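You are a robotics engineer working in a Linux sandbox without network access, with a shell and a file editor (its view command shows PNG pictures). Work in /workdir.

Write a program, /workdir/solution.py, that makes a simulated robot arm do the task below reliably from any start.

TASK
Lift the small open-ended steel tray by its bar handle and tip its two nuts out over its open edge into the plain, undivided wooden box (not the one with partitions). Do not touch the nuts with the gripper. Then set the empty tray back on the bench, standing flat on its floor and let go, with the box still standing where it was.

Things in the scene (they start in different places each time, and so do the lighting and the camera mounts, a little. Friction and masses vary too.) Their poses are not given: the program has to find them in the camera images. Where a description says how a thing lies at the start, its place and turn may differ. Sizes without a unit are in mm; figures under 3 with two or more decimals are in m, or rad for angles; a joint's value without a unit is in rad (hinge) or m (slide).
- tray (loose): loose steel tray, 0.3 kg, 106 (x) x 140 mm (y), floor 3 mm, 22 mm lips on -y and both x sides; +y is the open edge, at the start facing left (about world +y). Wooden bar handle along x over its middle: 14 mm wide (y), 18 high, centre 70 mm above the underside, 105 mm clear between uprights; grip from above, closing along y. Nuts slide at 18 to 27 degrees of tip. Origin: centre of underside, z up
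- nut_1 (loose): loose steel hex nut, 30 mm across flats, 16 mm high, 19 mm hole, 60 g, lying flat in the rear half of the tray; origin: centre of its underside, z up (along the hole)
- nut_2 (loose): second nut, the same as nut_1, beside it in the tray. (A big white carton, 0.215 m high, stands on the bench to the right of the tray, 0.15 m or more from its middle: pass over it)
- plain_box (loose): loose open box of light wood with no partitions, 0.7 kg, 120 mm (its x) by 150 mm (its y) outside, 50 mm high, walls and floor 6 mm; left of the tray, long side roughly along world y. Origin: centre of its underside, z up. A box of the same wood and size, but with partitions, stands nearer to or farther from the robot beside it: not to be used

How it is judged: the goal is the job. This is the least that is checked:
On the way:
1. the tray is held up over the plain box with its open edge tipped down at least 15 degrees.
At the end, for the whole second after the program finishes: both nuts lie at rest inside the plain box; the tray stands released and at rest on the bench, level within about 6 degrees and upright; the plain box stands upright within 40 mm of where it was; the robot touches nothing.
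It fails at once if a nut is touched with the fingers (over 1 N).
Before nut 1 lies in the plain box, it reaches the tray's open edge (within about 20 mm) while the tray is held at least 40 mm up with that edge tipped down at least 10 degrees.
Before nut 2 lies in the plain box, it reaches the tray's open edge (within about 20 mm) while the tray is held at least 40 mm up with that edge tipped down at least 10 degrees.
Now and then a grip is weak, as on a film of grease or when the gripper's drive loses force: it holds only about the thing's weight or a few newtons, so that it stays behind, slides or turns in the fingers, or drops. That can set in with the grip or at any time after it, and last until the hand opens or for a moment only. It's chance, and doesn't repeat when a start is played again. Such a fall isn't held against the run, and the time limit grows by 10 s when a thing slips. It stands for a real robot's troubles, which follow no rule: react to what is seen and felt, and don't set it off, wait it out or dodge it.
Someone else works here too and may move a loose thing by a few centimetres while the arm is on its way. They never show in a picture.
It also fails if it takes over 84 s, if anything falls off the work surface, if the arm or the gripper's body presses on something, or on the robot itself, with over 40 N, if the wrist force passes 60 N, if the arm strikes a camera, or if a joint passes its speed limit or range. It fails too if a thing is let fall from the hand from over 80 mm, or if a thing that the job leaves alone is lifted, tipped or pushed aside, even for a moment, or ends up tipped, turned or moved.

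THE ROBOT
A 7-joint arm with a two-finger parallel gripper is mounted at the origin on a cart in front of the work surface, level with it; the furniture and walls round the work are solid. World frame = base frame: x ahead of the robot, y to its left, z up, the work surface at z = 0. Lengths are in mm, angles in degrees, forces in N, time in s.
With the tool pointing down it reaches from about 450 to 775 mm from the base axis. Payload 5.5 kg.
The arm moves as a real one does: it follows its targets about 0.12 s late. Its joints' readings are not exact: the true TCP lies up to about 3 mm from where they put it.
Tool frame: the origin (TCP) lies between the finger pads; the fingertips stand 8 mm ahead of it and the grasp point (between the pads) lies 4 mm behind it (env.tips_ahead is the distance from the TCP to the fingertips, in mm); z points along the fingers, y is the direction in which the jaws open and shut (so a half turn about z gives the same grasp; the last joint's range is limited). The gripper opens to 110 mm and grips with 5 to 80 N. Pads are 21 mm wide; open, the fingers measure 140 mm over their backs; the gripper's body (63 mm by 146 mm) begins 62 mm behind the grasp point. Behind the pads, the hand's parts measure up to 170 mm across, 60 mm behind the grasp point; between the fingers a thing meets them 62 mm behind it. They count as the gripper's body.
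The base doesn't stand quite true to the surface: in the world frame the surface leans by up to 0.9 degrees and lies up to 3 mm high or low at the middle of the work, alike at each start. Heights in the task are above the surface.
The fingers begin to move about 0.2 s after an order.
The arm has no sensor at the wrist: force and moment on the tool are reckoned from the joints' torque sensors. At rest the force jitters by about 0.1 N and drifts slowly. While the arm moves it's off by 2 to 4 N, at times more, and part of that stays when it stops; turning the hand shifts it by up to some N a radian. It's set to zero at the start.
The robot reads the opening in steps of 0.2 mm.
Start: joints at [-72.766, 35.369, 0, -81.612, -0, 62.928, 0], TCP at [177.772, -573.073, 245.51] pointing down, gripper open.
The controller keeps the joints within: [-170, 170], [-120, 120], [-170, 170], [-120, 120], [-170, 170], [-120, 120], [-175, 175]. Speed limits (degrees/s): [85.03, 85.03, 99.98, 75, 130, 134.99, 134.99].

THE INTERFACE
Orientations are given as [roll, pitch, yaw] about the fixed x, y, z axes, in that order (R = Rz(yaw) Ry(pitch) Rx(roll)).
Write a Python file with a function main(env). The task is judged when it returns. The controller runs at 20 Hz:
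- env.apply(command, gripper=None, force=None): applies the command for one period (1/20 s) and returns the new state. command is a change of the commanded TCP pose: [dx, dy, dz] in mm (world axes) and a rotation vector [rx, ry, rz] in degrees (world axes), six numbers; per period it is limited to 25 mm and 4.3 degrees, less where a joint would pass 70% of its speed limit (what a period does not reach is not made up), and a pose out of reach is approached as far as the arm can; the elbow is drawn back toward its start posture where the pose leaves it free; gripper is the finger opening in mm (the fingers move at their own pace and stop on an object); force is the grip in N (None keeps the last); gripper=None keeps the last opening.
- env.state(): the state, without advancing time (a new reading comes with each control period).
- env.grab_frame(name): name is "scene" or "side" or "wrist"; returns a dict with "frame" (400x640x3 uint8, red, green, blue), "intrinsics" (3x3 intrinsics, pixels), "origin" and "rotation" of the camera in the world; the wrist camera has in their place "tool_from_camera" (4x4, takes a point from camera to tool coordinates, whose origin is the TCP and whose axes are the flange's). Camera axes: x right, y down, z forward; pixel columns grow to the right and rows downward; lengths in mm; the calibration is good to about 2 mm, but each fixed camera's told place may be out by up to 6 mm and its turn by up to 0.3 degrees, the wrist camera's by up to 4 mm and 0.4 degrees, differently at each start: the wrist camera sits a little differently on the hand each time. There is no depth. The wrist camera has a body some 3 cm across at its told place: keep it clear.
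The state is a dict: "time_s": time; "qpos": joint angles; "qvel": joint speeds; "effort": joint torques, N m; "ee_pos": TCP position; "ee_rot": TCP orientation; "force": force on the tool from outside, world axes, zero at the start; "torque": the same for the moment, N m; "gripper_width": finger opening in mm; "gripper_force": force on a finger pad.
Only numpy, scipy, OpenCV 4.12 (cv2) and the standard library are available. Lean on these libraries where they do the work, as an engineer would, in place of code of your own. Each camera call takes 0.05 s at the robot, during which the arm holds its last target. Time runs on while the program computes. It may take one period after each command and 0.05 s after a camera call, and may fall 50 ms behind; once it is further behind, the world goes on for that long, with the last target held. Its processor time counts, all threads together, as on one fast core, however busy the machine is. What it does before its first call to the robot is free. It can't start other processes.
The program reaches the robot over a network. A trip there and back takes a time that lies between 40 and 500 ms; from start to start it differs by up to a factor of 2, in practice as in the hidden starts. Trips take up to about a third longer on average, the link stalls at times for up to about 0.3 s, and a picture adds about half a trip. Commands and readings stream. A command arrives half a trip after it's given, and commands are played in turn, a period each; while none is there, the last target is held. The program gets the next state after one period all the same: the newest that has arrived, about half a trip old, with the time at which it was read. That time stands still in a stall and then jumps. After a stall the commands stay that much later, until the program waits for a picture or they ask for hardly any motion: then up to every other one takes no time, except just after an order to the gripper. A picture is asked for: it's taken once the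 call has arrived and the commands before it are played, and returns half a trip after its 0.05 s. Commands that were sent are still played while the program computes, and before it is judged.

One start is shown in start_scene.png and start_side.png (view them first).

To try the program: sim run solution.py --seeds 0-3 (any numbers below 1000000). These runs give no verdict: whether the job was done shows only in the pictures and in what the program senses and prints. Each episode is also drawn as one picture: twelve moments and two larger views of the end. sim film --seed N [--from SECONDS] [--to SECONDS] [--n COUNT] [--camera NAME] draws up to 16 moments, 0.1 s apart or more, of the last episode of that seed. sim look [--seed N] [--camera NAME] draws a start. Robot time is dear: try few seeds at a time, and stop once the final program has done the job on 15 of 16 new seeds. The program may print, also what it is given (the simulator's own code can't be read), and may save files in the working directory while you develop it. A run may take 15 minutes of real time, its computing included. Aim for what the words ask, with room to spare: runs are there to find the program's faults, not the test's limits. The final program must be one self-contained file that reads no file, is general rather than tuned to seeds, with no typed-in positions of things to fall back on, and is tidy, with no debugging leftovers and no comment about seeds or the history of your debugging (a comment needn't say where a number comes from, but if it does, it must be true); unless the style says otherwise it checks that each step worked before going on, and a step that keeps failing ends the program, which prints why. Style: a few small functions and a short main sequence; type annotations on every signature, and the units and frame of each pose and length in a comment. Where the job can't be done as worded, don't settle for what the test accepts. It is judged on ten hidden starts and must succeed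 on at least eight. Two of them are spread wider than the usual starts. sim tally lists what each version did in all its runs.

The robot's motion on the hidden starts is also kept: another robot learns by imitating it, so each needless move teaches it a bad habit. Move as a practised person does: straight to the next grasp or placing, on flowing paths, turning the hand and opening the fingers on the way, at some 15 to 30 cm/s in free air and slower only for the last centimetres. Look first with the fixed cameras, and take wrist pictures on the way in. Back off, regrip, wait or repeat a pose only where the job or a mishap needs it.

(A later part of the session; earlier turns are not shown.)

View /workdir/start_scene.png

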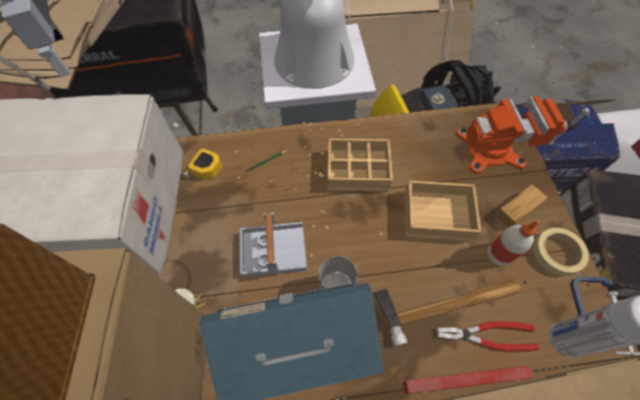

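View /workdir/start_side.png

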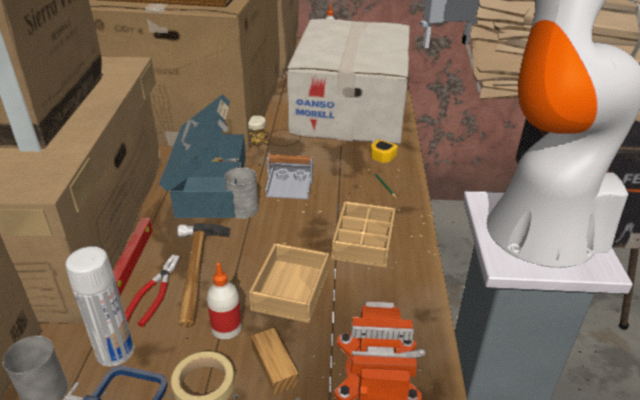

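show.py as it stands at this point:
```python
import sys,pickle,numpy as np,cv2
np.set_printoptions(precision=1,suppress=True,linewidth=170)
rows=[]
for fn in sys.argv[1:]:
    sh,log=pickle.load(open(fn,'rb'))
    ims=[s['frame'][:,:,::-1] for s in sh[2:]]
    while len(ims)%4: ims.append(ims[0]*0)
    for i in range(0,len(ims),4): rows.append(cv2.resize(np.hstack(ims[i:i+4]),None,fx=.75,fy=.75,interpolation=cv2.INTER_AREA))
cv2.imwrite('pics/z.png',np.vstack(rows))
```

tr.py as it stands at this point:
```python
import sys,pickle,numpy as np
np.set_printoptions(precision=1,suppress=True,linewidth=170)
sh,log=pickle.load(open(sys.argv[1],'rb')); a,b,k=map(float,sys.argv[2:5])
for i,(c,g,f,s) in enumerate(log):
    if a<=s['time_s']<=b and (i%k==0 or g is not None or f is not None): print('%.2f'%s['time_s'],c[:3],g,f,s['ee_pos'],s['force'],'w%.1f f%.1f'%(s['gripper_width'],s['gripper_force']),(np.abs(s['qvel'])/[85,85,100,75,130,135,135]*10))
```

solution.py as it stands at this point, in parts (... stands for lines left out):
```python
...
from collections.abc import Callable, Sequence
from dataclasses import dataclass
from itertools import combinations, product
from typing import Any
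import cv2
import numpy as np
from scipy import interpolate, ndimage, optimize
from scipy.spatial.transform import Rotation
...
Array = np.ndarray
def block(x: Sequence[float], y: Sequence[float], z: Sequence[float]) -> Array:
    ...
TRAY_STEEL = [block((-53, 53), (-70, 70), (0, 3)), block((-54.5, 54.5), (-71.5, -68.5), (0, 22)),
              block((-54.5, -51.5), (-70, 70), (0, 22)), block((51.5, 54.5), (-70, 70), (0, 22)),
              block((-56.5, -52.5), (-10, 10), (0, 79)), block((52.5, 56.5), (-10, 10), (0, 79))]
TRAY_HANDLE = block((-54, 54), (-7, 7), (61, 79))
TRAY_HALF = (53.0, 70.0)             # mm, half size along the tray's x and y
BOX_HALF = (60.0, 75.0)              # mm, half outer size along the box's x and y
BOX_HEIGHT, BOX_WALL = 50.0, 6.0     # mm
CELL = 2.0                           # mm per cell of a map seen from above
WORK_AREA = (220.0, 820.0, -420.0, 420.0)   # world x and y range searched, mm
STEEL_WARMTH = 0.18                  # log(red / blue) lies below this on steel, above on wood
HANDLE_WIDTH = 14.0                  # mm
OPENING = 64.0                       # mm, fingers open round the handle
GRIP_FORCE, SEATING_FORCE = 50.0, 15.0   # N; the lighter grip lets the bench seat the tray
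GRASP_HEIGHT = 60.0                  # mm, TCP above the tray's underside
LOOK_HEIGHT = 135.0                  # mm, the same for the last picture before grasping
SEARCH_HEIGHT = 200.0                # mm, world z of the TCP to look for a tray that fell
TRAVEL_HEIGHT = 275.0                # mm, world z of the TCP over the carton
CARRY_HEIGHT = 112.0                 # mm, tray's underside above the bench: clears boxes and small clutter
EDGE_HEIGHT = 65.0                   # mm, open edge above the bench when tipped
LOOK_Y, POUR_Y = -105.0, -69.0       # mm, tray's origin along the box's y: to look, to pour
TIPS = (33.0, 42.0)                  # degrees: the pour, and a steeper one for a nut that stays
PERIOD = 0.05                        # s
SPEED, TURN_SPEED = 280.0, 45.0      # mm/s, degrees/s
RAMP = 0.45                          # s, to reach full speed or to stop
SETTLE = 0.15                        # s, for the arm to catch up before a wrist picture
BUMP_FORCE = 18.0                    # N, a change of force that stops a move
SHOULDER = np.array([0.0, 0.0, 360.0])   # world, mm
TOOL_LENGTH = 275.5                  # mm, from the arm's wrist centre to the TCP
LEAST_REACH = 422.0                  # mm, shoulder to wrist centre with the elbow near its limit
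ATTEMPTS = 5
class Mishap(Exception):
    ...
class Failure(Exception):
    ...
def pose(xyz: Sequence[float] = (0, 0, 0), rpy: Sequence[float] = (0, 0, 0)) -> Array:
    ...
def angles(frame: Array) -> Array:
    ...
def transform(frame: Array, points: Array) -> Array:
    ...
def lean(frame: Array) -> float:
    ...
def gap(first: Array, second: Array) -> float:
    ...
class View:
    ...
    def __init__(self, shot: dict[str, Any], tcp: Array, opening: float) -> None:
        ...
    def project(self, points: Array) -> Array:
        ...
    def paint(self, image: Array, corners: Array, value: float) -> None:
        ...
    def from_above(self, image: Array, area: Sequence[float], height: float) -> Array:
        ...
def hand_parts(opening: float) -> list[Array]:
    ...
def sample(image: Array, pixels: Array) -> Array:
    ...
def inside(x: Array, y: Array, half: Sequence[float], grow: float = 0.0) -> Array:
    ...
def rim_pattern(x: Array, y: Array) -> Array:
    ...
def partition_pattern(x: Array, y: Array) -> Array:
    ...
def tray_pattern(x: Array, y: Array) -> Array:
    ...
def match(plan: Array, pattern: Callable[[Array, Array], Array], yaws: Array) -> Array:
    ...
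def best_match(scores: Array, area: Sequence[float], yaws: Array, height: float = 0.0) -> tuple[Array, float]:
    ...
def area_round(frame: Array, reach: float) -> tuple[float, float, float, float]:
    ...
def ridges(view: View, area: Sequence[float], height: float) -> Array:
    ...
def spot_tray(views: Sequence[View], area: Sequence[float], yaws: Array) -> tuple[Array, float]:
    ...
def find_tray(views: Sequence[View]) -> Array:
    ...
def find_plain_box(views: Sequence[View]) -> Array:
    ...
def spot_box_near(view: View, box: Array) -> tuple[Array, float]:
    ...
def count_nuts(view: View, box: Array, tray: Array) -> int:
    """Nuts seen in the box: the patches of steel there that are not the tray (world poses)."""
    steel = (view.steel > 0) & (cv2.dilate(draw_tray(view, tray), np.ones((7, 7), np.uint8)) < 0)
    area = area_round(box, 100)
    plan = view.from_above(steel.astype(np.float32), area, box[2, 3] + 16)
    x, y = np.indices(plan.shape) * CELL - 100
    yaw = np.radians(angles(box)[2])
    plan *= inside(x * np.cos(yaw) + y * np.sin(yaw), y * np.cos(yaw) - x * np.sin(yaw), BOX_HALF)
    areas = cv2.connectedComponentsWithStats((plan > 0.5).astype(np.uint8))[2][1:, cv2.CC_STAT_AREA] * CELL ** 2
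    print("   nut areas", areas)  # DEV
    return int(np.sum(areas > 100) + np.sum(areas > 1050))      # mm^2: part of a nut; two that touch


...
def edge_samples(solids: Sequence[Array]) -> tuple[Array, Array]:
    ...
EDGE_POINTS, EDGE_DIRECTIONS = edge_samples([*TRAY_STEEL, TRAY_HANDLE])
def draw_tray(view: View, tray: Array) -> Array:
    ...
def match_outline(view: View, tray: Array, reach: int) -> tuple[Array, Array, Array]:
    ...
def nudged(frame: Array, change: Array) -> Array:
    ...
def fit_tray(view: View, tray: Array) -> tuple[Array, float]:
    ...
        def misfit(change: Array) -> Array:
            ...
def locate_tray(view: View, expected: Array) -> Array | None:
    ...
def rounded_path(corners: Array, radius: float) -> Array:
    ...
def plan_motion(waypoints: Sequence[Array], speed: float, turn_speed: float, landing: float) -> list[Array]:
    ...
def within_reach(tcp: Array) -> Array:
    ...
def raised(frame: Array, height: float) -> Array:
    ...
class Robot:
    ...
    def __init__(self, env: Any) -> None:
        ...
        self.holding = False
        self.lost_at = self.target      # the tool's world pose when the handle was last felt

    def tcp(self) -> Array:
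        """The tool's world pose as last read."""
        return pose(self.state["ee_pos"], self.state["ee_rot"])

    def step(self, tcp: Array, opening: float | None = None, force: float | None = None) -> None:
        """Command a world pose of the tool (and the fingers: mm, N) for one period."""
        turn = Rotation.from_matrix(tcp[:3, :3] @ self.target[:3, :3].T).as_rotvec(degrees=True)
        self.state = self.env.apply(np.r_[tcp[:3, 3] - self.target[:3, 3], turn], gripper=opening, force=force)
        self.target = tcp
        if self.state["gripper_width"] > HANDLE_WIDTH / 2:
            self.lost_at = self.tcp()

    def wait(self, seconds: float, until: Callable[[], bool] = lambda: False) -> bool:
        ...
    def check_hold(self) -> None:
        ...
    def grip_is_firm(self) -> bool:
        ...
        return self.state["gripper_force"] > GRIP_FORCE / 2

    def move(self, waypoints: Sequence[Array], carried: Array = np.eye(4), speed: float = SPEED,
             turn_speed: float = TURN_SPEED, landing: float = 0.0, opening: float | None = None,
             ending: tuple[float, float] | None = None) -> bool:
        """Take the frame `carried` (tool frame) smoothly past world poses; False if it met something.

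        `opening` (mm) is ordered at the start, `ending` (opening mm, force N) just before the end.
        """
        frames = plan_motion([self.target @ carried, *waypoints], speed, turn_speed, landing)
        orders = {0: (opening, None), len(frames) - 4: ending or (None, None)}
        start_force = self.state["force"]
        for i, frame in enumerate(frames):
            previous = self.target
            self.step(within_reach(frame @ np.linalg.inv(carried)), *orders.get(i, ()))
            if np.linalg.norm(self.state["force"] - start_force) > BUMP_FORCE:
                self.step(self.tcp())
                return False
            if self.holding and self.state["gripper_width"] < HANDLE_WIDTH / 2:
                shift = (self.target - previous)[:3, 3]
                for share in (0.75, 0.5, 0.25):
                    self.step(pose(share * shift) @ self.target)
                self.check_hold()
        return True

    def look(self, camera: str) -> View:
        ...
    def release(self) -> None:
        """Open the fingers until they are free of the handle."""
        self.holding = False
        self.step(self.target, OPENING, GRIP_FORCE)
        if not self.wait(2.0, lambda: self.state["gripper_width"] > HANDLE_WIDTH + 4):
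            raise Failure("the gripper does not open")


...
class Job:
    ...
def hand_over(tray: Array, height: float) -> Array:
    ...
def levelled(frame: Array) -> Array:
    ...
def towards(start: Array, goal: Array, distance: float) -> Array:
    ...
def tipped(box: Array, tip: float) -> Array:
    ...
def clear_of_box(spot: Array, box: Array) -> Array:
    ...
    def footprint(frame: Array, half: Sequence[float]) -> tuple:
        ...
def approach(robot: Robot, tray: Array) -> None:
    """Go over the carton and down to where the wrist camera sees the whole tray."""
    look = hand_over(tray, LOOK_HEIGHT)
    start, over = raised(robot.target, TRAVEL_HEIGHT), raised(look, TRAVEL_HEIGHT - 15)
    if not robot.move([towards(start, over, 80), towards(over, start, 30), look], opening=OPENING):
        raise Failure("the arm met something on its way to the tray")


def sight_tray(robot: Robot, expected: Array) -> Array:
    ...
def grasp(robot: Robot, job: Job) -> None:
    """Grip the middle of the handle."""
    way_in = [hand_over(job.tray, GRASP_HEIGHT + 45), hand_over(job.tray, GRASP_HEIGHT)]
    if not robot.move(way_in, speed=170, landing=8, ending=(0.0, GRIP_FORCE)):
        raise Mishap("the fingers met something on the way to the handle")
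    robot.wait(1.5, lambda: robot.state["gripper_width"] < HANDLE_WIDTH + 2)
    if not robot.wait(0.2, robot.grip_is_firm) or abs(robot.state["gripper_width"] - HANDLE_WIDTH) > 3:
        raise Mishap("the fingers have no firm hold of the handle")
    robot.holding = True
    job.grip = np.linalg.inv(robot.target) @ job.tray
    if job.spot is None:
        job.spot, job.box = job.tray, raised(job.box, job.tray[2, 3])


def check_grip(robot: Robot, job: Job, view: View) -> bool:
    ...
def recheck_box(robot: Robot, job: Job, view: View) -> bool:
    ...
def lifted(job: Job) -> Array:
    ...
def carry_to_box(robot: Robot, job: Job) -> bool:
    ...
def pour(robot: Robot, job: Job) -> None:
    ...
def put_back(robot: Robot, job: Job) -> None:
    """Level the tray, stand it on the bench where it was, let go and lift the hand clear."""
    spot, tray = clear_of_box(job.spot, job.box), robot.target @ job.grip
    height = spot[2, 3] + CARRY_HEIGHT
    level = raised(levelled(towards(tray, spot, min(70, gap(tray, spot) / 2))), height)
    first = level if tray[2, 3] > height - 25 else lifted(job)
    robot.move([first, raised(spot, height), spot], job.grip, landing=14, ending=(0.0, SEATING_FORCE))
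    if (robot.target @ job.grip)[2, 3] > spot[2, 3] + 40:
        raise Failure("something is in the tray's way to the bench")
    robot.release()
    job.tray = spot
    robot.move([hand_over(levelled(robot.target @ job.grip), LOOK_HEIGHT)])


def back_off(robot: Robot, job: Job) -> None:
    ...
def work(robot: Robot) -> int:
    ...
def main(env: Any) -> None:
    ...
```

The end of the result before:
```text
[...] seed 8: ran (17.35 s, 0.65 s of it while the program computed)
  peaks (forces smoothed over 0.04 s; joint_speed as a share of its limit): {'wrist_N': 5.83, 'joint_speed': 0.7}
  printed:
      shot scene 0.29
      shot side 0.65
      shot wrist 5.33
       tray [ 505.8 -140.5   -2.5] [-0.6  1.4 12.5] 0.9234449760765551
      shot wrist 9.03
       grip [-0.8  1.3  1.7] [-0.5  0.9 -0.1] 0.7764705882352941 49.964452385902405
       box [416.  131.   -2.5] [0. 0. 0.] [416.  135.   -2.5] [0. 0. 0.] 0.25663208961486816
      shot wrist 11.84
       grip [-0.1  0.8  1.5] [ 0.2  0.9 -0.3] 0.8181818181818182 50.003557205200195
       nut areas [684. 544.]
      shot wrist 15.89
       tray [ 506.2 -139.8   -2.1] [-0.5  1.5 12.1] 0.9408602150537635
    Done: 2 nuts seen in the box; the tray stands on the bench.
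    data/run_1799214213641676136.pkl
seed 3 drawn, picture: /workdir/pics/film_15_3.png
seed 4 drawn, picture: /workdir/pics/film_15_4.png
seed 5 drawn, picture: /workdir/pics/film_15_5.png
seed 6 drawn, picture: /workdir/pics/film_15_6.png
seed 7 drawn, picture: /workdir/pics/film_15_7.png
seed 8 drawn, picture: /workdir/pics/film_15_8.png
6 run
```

```bash
cd /workdir; python3 show.py $(ls data/run_* | tail -6); python3 tr.py data/run_1799214213641676136.pkl 11.8 15 2;  sim film --seed 4 --from 9.6 --to 11.7 --n 12 --camera side
```

View /workdir/pics/z.png

```text
11.88 [ 0.  -0.1  0. ] None None [416.8  97.6 151.6] [ 7.   3.2 -0.9] w13.8 f50.0 [0. 0. 0. 0. 0. 0. 0.]
11.99 [ 0.3 -1.   0.3] None None [416.8  97.6 151.6] [ 6.7  2.9 -1.1] w13.8 f50.0 [0. 0. 0. 0. 0. 0. 0.]
12.09 [ 0.9 -3.   0.8] None None [416.8  97.6 151.6] [ 6.9  3.  -1.1] w13.8 f50.0 [0. 0. 0. 0. 0. 0. 0.]
12.19 [ 1.5 -5.1  1.3] None None [416.9  97.4 151.7] [ 7.   3.3 -1.3] w13.8 f50.0 [0.1 0.1 0.1 0.1 0.1 0.1 0.2]
12.29 [ 1.8 -6.3  1.4] None None [417.2  96.  152. ] [ 6.8  4.7 -1. ] w13.8 f50.0 [0.8 0.7 0.  0.6 0.3 0.6 0.7]
12.38 [ 2.  -6.7  1.3] None None [418.3  92.6 152.9] [ 7.1  4.8 -0.3] w13.8 f50.0 [2.  1.5 0.1 1.2 0.6 1.2 1.5]
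12.49 [ 2.2 -7.2  1.1] None None [421.1  83.  155.4] [ 6.8  4.3 -1.4] w13.8 f50.0 [3.8 2.4 0.5 1.7 1.3 2.  2.8]
12.57 [ 2.5 -7.9  0.9] None None [423.8  73.5 157.6] [ 6.9  3.1 -2. ] w13.8 f50.0 [4.8 2.5 0.7 1.7 1.7 2.1 3.6]
12.69 [ 2.9 -8.8  0.8] None None [428.2  58.4 160.7] [ 7.3  2.6 -1.6] w13.8 f50.0 [5.7 2.1 1.1 1.3 2.3 1.9 4.4]
12.78 [ 3.6 -9.9  0.6] None None [432.   45.7 162.9] [ 7.   3.8 -2.1] w13.8 f50.0 [6.3 1.6 1.4 0.8 2.7 1.6 5. ]
12.88 [  4.2 -10.8   0.3] None None [436.8  30.6 164.9] [ 6.8  3.4 -1.9] w13.8 f50.0 [6.8 1.  1.6 0.2 3.  1.1 5.5]
12.97 [  4.7 -11.    0. ] None None [441.6  15.7 166.4] [ 7.9  0.8 -2.2] w13.8 f50.0 [7.  0.4 1.8 0.4 3.  0.6 5.7]
13.08 [  4.9 -11.3   0. ] None None [448.5  -3.7 167.8] [ 4.7  2.7 -2.4] w13.8 f50.0 [6.9 0.3 1.7 1.3 2.7 0.  5.8]
13.19 [  5.  -11.4  -0.2] None None [457.1 -26.1 168.8] [ 6.9  1.9 -3.4] w13.8 f50.0 [5.5 1.  1.1 2.2 1.6 0.5 4.9]
13.29 [  4.8 -11.   -4.3] None None [465.8 -47.2 169.2] [ 6.6  3.4 -2.6] w13.8 f50.0 [3.6 1.2 0.4 2.4 0.4 0.5 3.5]
13.39 [  3.1  -7.  -10.7] None None [475.2 -68.4 169.3] [ 6.   2.6 -3.3] w13.8 f50.0 [3.1 1.5 0.2 2.9 0.  0.7 3.3]
13.49 [  0.7  -1.5 -13.4] None None [485.1 -90.9 168.9] [ 7.1  1.1 -1.9] w13.8 f50.0 [3.  1.8 0.2 3.1 0.1 0.6 3.2]
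13.59 [  0.    0.  -12.1] None None [ 495.  -113.1  163.6] [8.1 2.  0.3] w13.8 f50.0 [2.6 2.7 0.1 2.8 0.2 0.2 2.8]
13.68 [-0.   0.  -8.5] None None [ 501.6 -128.3  151.5] [ 9.2  0.4 -0.8] w13.8 f50.0 [1.7 3.3 0.  1.7 0.2 1.2 1.8]
13.78 [ 0.   0.  -4.5] None None [ 505.8 -138.5  126.5] [ 9.7  1.6 -1.7] w13.8 f50.0 [0.4 3.4 0.1 0.2 0.1 2.  0.5]
13.88 [ 0.   0.  -1.7] None None [ 506.5 -140.6  101.6] [ 7.8  0.9 -3.6] w13.8 f50.0 [0.1 3.  0.2 0.1 0.  1.9 0.1]
13.93 [-0.  0. -1.] 0.0 15.0 [ 506.6 -140.7   90.5] [ 7.9  3.2 -2.7] w13.8 f50.0 [0.1 2.6 0.2 0.  0.  1.7 0. ]
13.99 [ 0.   0.  -0.5] None None [ 506.5 -140.8   79.6] [ 8.4  2.9 -6.5] w13.8 f50.0 [0.1 2.1 0.1 0.  0.  1.3 0. ]
14.09 [ 0.  0. -0.] None None [ 506.4 -140.8   66.8] [ 7.4  2.9 -4.9] w13.8 f50.0 [0.1 1.2 0.1 0.  0.  0.7 0. ]
14.14 [0. 0. 0.] 64.0 50.0 [ 506.4 -140.8   63.2] [ 7.6  1.4 -3.9] w13.8 f15.0 [0.1 0.8 0.1 0.1 0.  0.5 0. ]
14.18 [0. 0. 0.] None None [ 506.4 -140.8   61.1] [ 8.2  1.4 -3.6] w13.8 f15.0 [0.1 0.5 0.1 0.  0.  0.3 0. ]
14.29 [0. 0. 0.] None None [ 506.5 -140.8   58.2] [ 7.5  1.6 -2.3] w13.8 f15.0 [0.1 0.2 0.1 0.  0.  0.1 0. ]
14.39 [0. 0. 0.] None None [ 506.6 -140.8   57.6] [7.5 2.9 3.6] w13.8 f50.0 [0.1 0.  0.1 0.  0.1 0.  0. ]
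14.49 [0. 0. 0.] None None [ 506.7 -140.8   57.5] [7.3 3.5 5.3] w13.8 f50.1 [0.  0.  0.1 0.  0.  0.  0. ]
14.58 [0. 0. 0.] None None [ 506.6 -140.9   57.4] [ 8.6  1.9 -0.3] w27.8 f0.0 [0.  0.  0.1 0.  0.  0.  0. ]
14.68 [-0.   0.   0.8] None None [ 506.6 -140.9   57.4] [ 8.6  1.9 -0.1] w57.6 f0.0 [0.  0.  0.1 0.  0.  0.  0. ]
14.75 [-0.1  0.1  4. ] None None [ 506.6 -140.9   57.4] [ 8.7  1.9 -0.3] w62.4 f0.0 [0. 0. 0. 0. 0. 0. 0.]
14.89 [-0.2  0.2  8.5] None None [ 506.6 -140.9   57.4] [ 8.7  1.9 -0.2] w63.9 f0.0 [0. 0. 0. 0. 0. 0. 0.]
14.99 [-0.2  0.3 10.8] None None [ 506.6 -140.9   58.1] [ 7.9  2.4 -1.1] w63.9 f0.0 [0.  0.2 0.  0.  0.  0.1 0. ]
picture: /workdir/pics/part_0_4.png
```

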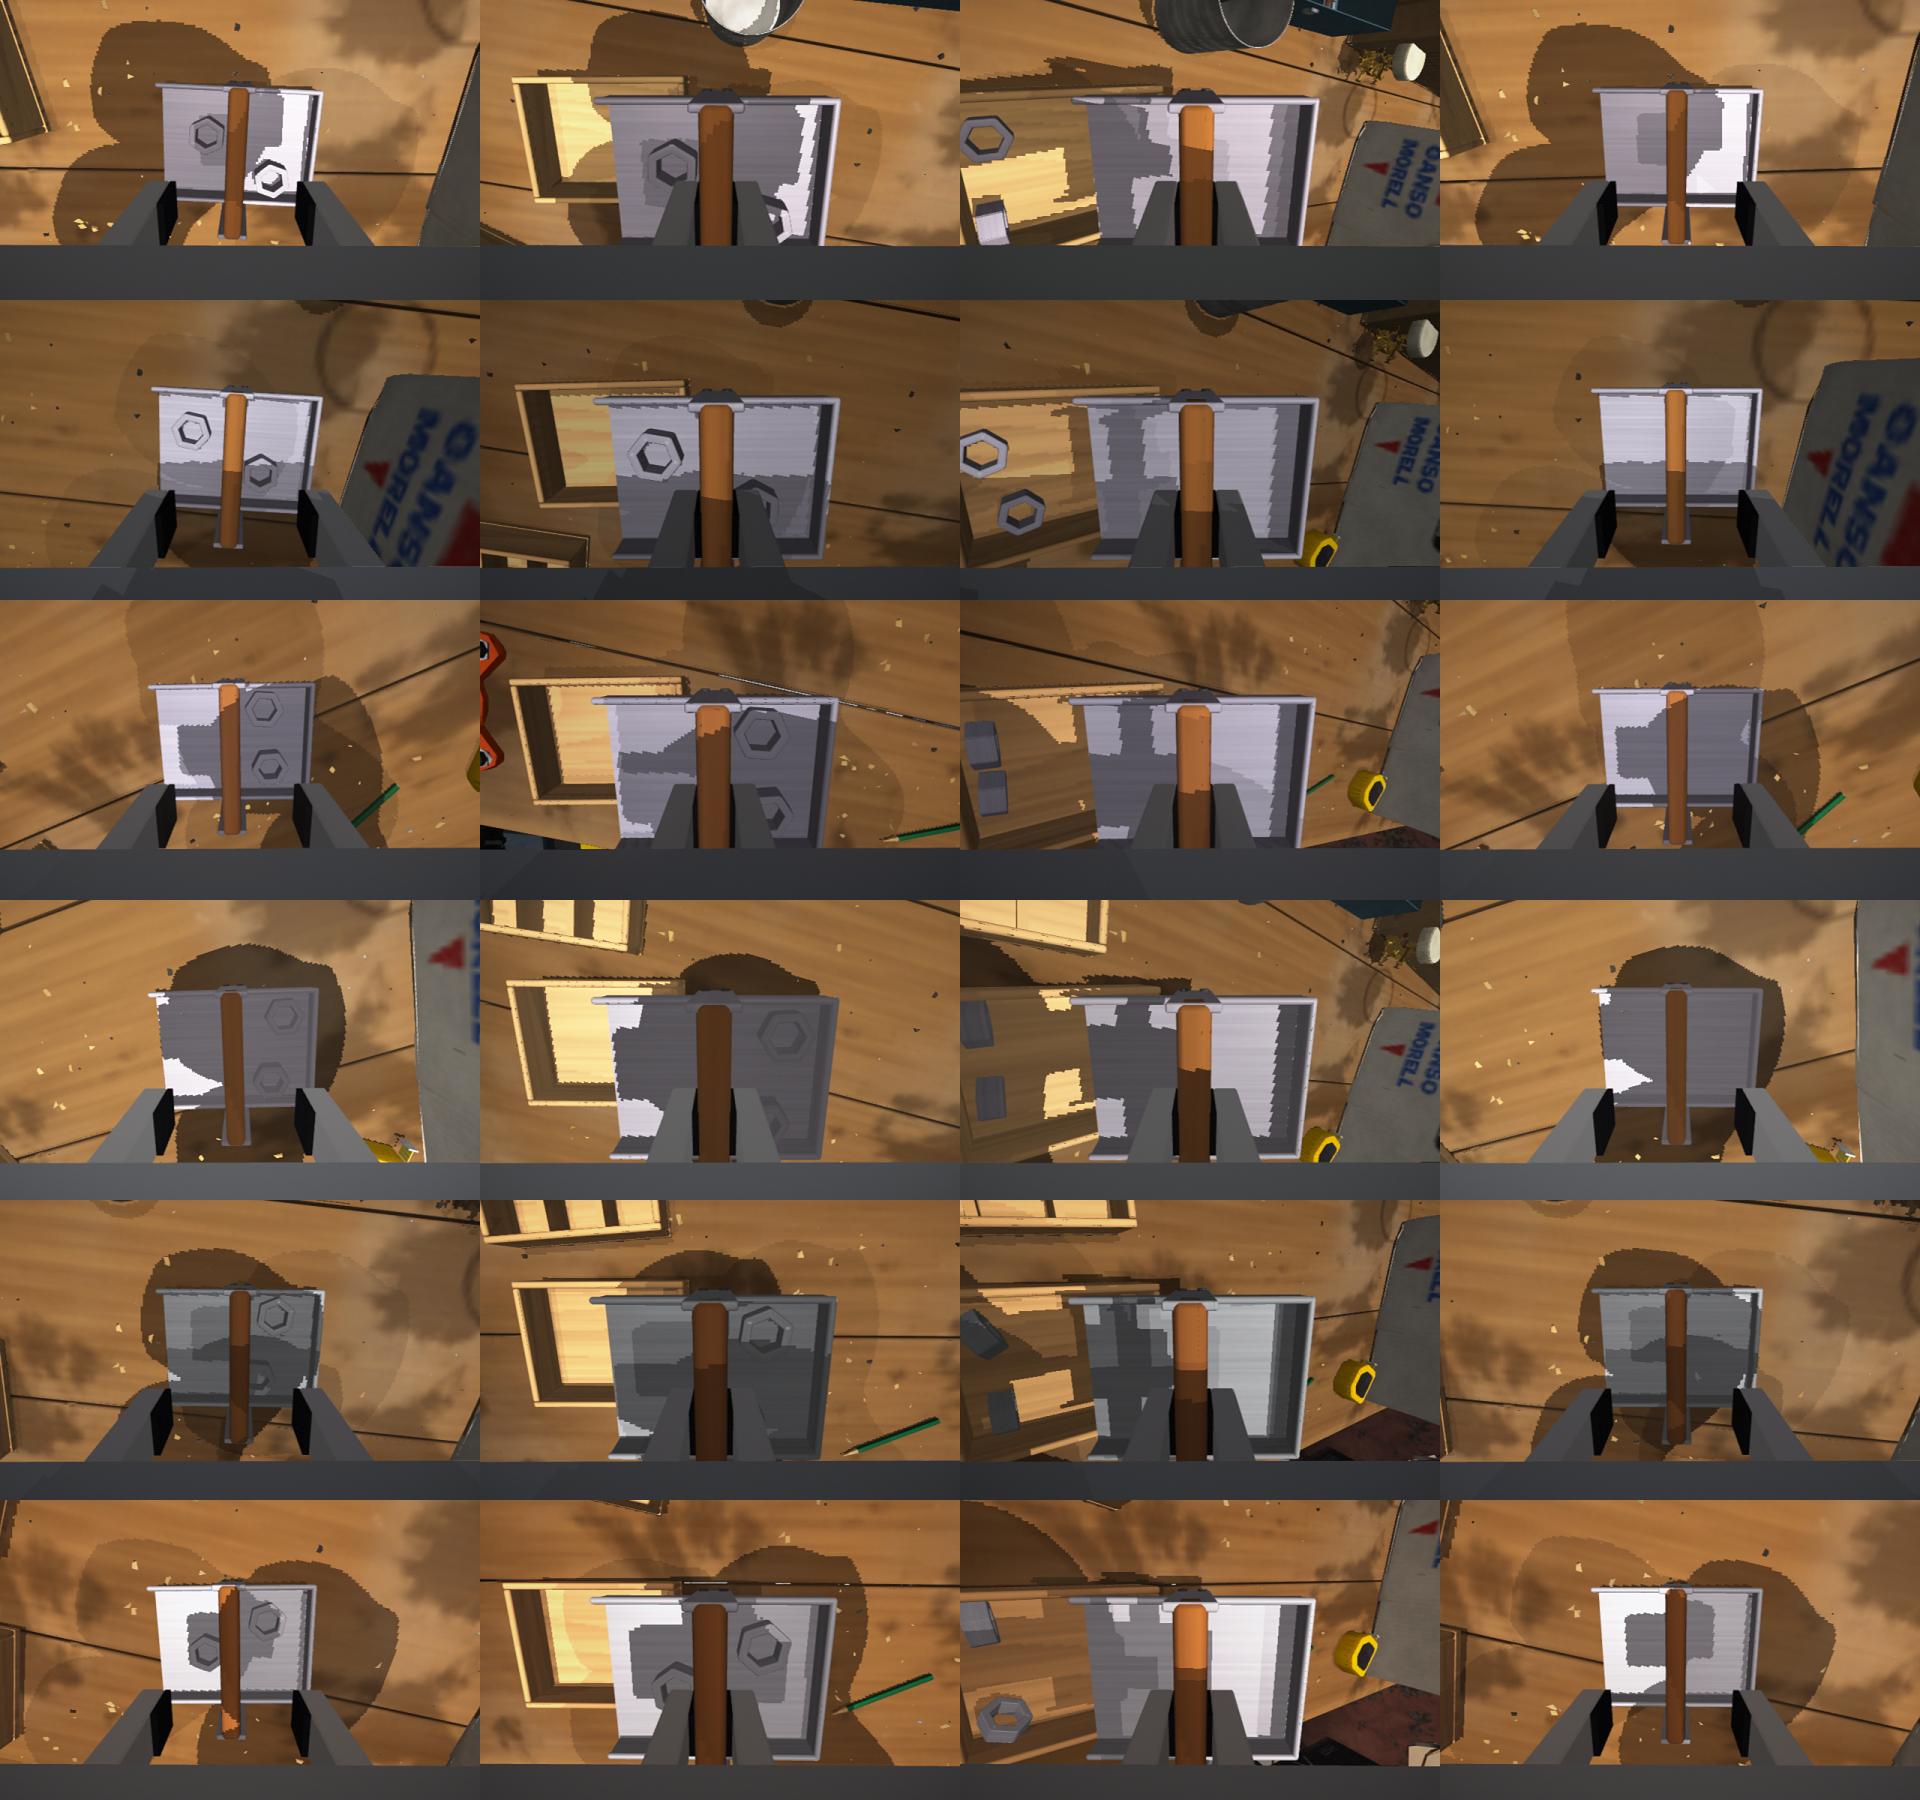

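```bash
cd /workdir; python3 - <<'E'
src=open('solution.py').read()
def rep(a,b):
    global src
    assert src.count(a)==1,a
    src=src.replace(a,b)
rep('areas > 1050','areas > 870')
rep('self.step(self.target, OPENING, GRIP_FORCE)','self.step(self.target, OPENING)')
rep('''opening: float | None = None,
             ending: tuple[float, float] | None = None) -> bool:''','''
             fingers: tuple[int, float, float] | None = None) -> bool:''')
rep("landing: float = 0.0, \n","landing: float = 0.0,\n")
rep('''`opening` (mm) is ordered at the start, `ending` (opening mm, force N) just before the end.''','''`fingers` is an order given on the way: its period (negative: from the end), opening (mm), force (N).''')
rep('''{0: (opening, None), len(frames) - 4: ending or (None, None)}''','''{fingers[0] % len(frames): fingers[1:]} if fingers else {}''')
rep('opening=OPENING):','fingers=(0, OPENING, GRIP_FORCE)):')
rep('ending=(0.0, GRIP_FORCE)','fingers=(-4, 0.0, GRIP_FORCE)')
rep('job.grip, landing=14, ending=(0.0, SEATING_FORCE))','job.grip, turn_speed=35, landing=14,\n               fingers=(-12, 0.0, SEATING_FORCE))')
open('solution.py','w').write(src)
E
cat > mkfault.sh <<'E'
# usage: mkfault.sh name periods_after_close duration
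cat solution.py logger.py > $1.py
cat >> $1.py <<F
def _fault(s,g,f):
    if not hasattr(s,'n'): s.n=None
    if s.n is None and g==0.0: s.n=0
    elif s.n is not None:
        s.n+=1
        if s.n==$2: print('  FAULT',s.e.state()['time_s']); return 17.0,None
        if s.n==$2+$3: return 0.0,None
    return g,f
F
E
sh mkfault.sh fa 9 7; sh mkfault.sh fb 32 5; sh mkfault.sh fc 52 5; sh mkfault.sh fd 72 5
sim run fa.py --seeds 3; sim run fb.py --seeds 1; sim run fc.py --seeds 5; sim run fd.py --seeds 7
```

View /workdir/pics/part_0_4.png

```text
seed 3: ran (25.49 s, 0.7 s of it while the program computed)
  peaks (forces smoothed over 0.04 s; joint_speed as a share of its limit): {'wrist_N': 19.68, 'joint_speed': 0.55}
  printed:
      shot scene 0.26
      shot side 0.62
      shot wrist 4.54
       tray [ 523.2 -231.2   -0.4] [ -0.5   0.6 -16.1] 0.9156626506024096
      FAULT 5.8333
      shot wrist 8.63
       grip [ -0.4   0.3 -24.9] [-0.1  0.1 -0.1] 0.84375 49.966988414525986
      shot wrist 12.56
       tray [ 523.  -231.8    0.3] [ -0.5   1.  -15.8] 0.9259259259259259
      shot wrist 16.66
       grip [-0.5  0.3  0.5] [-0.   0.5 -0.1] 0.8181818181818182 49.94170367717743
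       box [476.  112.   -0.4] [ 0.  0. 15.] [478.  114.   -0.4] [ 0.  0. 15.] 0.26596125960350037
      shot wrist 19.27
       grip [0.  0.8 0.9] [ 0.6  0.2 -0.1] 0.8275862068965517 50.004719495773315
       nut areas [568. 272.]
      shot wrist 24.03
       tray [ 523.2 -232.2    0.4] [ -0.4   1.5 -16.3] 0.8936170212765957
    Done: 2 nuts seen in the box; the tray stands on the bench.
    data/run_1799214279653314391.pkl
seed 3 drawn, picture: /workdir/pics/film_16_3.png
1 run
seed 1: ran (23.97 s, 0.72 s of it while the program computed)
  peaks (forces smoothed over 0.04 s; joint_speed as a share of its limit): {'wrist_N': 6.14, 'joint_speed': 0.48}
  printed:
      shot scene 0.27
      shot side 0.64
      shot wrist 5.36
       tray [ 584.  -131.9   -3.7] [-0.4  1.7 12.2] 0.9562841530054644
      FAULT 7.8083
    Mishap: the tray slipped out of the fingers.
      shot wrist 10.82
       tray [515.1 -45.9  -4.5] [-0.2  0.4  0.3] 0.9329896907216495
      shot wrist 15.01
       grip [-1.5  2.9  2. ] [-0.3  0.9 -0.3] 0.8117647058823529 49.889894127845764
       box [451.  182.   -3.7] [  0.   0. -21.] [449.  184.   -3.7] [  0.    0.  -22.5] 0.3087129294872284
      shot wrist 17.65
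       grip [-0.   0.9  2.4] [0.5 1.  0.1] 0.7294117647058823 50.004215240478516
       nut areas [1604.]
      shot wrist 22.51
       tray [ 584.4 -132.4   -3. ] [-0.3  1.4 12.3] 0.9322033898305084
    Done: 2 nuts seen in the box; the tray stands on the bench.
    data/run_1799214300950023206.pkl
seed 1 drawn, picture: /workdir/pics/film_17_1.png
1 run
seed 5: ran (24.02 s, 0.91 s of it while the program computed)
  peaks (forces smoothed over 0.04 s; joint_speed as a share of its limit): {'wrist_N': 6.24, 'joint_speed': 0.51}
  printed:
      shot scene 0.28
      shot side 0.63
      shot wrist 4.86
       tray [ 505.5 -198.4   -3.9] [-0.6  1.2 -2.8] 0.958974358974359
      shot wrist 8.57
       grip [-0.8 -0.9  1.3] [-0.3  0.3 -0.1] 0.8095238095238095 49.98126268386841
       box [559.   67.   -3.9] [0. 0. 9.] [565.   63.   -3.9] [0. 0. 9.] 0.2502056658267975
      FAULT 8.85
    Mishap: the tray slipped out of the fingers.
      shot wrist 11.82
       tray [595.8 -57.3  20.9] [22.5  0.4  9.1] 0.8143712574850299
      shot wrist 15.74
       grip [-1.   0.4  2.2] [ 0.7  0.6 -0.3] 0.7840909090909091 50.01554489135742
       box [565.   63.   -3.9] [0. 0. 9.] [565.   63.   -3.9] [0. 0. 9.] 0.24953141808509827
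      shot wrist 18.38
       grip [0.1 0.  2.3] [ 0.7  0.1 -0.3] 0.8352941176470589 50.0075626373291
       nut areas [568. 628.   8.]
      shot wrist 22.56
       tray [ 505.7 -199.4   -3.9] [-0.6  1.2 -3. ] 0.9588235294117647
    Done: 2 nuts seen in the box; the tray stands on the bench.
    data/run_1799214324577718224.pkl
seed 5 drawn, picture: /workdir/pics/film_18_5.png
1 run
seed 7: ran (20.78 s, 0.76 s of it while the program computed)
  peaks (forces smoothed over 0.04 s; joint_speed as a share of its limit): {'wrist_N': 14.17, 'joint_speed': 0.58}
  printed:
      shot scene 0.2
      shot side 0.47
      shot wrist 4.9
       tray [ 551.6 -155.2   -2.5] [-0.5  1.5  5.5] 0.9417989417989417
    Mishap: the tray slipped out of the fingers.
      shot wrist 8.64
       tray [ 551.2 -154.4   -3.2] [-0.3  1.5  5.6] 0.9534883720930233
      FAULT 9.6917
      shot wrist 12.64
       grip [-0.2  1.2  1.4] [-0.3  1.   0.1] 0.7640449438202247 49.966036677360535
       box [472.  150.   -2.5] [0. 0. 0.] [472.  146.   -2.5] [0. 0. 0.] 0.2748289108276367
      shot wrist 15.18
       grip [-0.   0.9  2.1] [0.4 0.9 0.1] 0.797752808988764 50.004040002822876
       nut areas [604. 604.   8.]
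      shot wrist 19.32
       tray [ 552.2 -156.    -2.4] [-0.5  1.6  5.5] 0.9104477611940298
    Done: 2 nuts seen in the box; the tray stands on the bench.
    data/run_1799214347223780999.pkl
seed 7 drawn, picture: /workdir/pics/film_19_7.png
1 run
```

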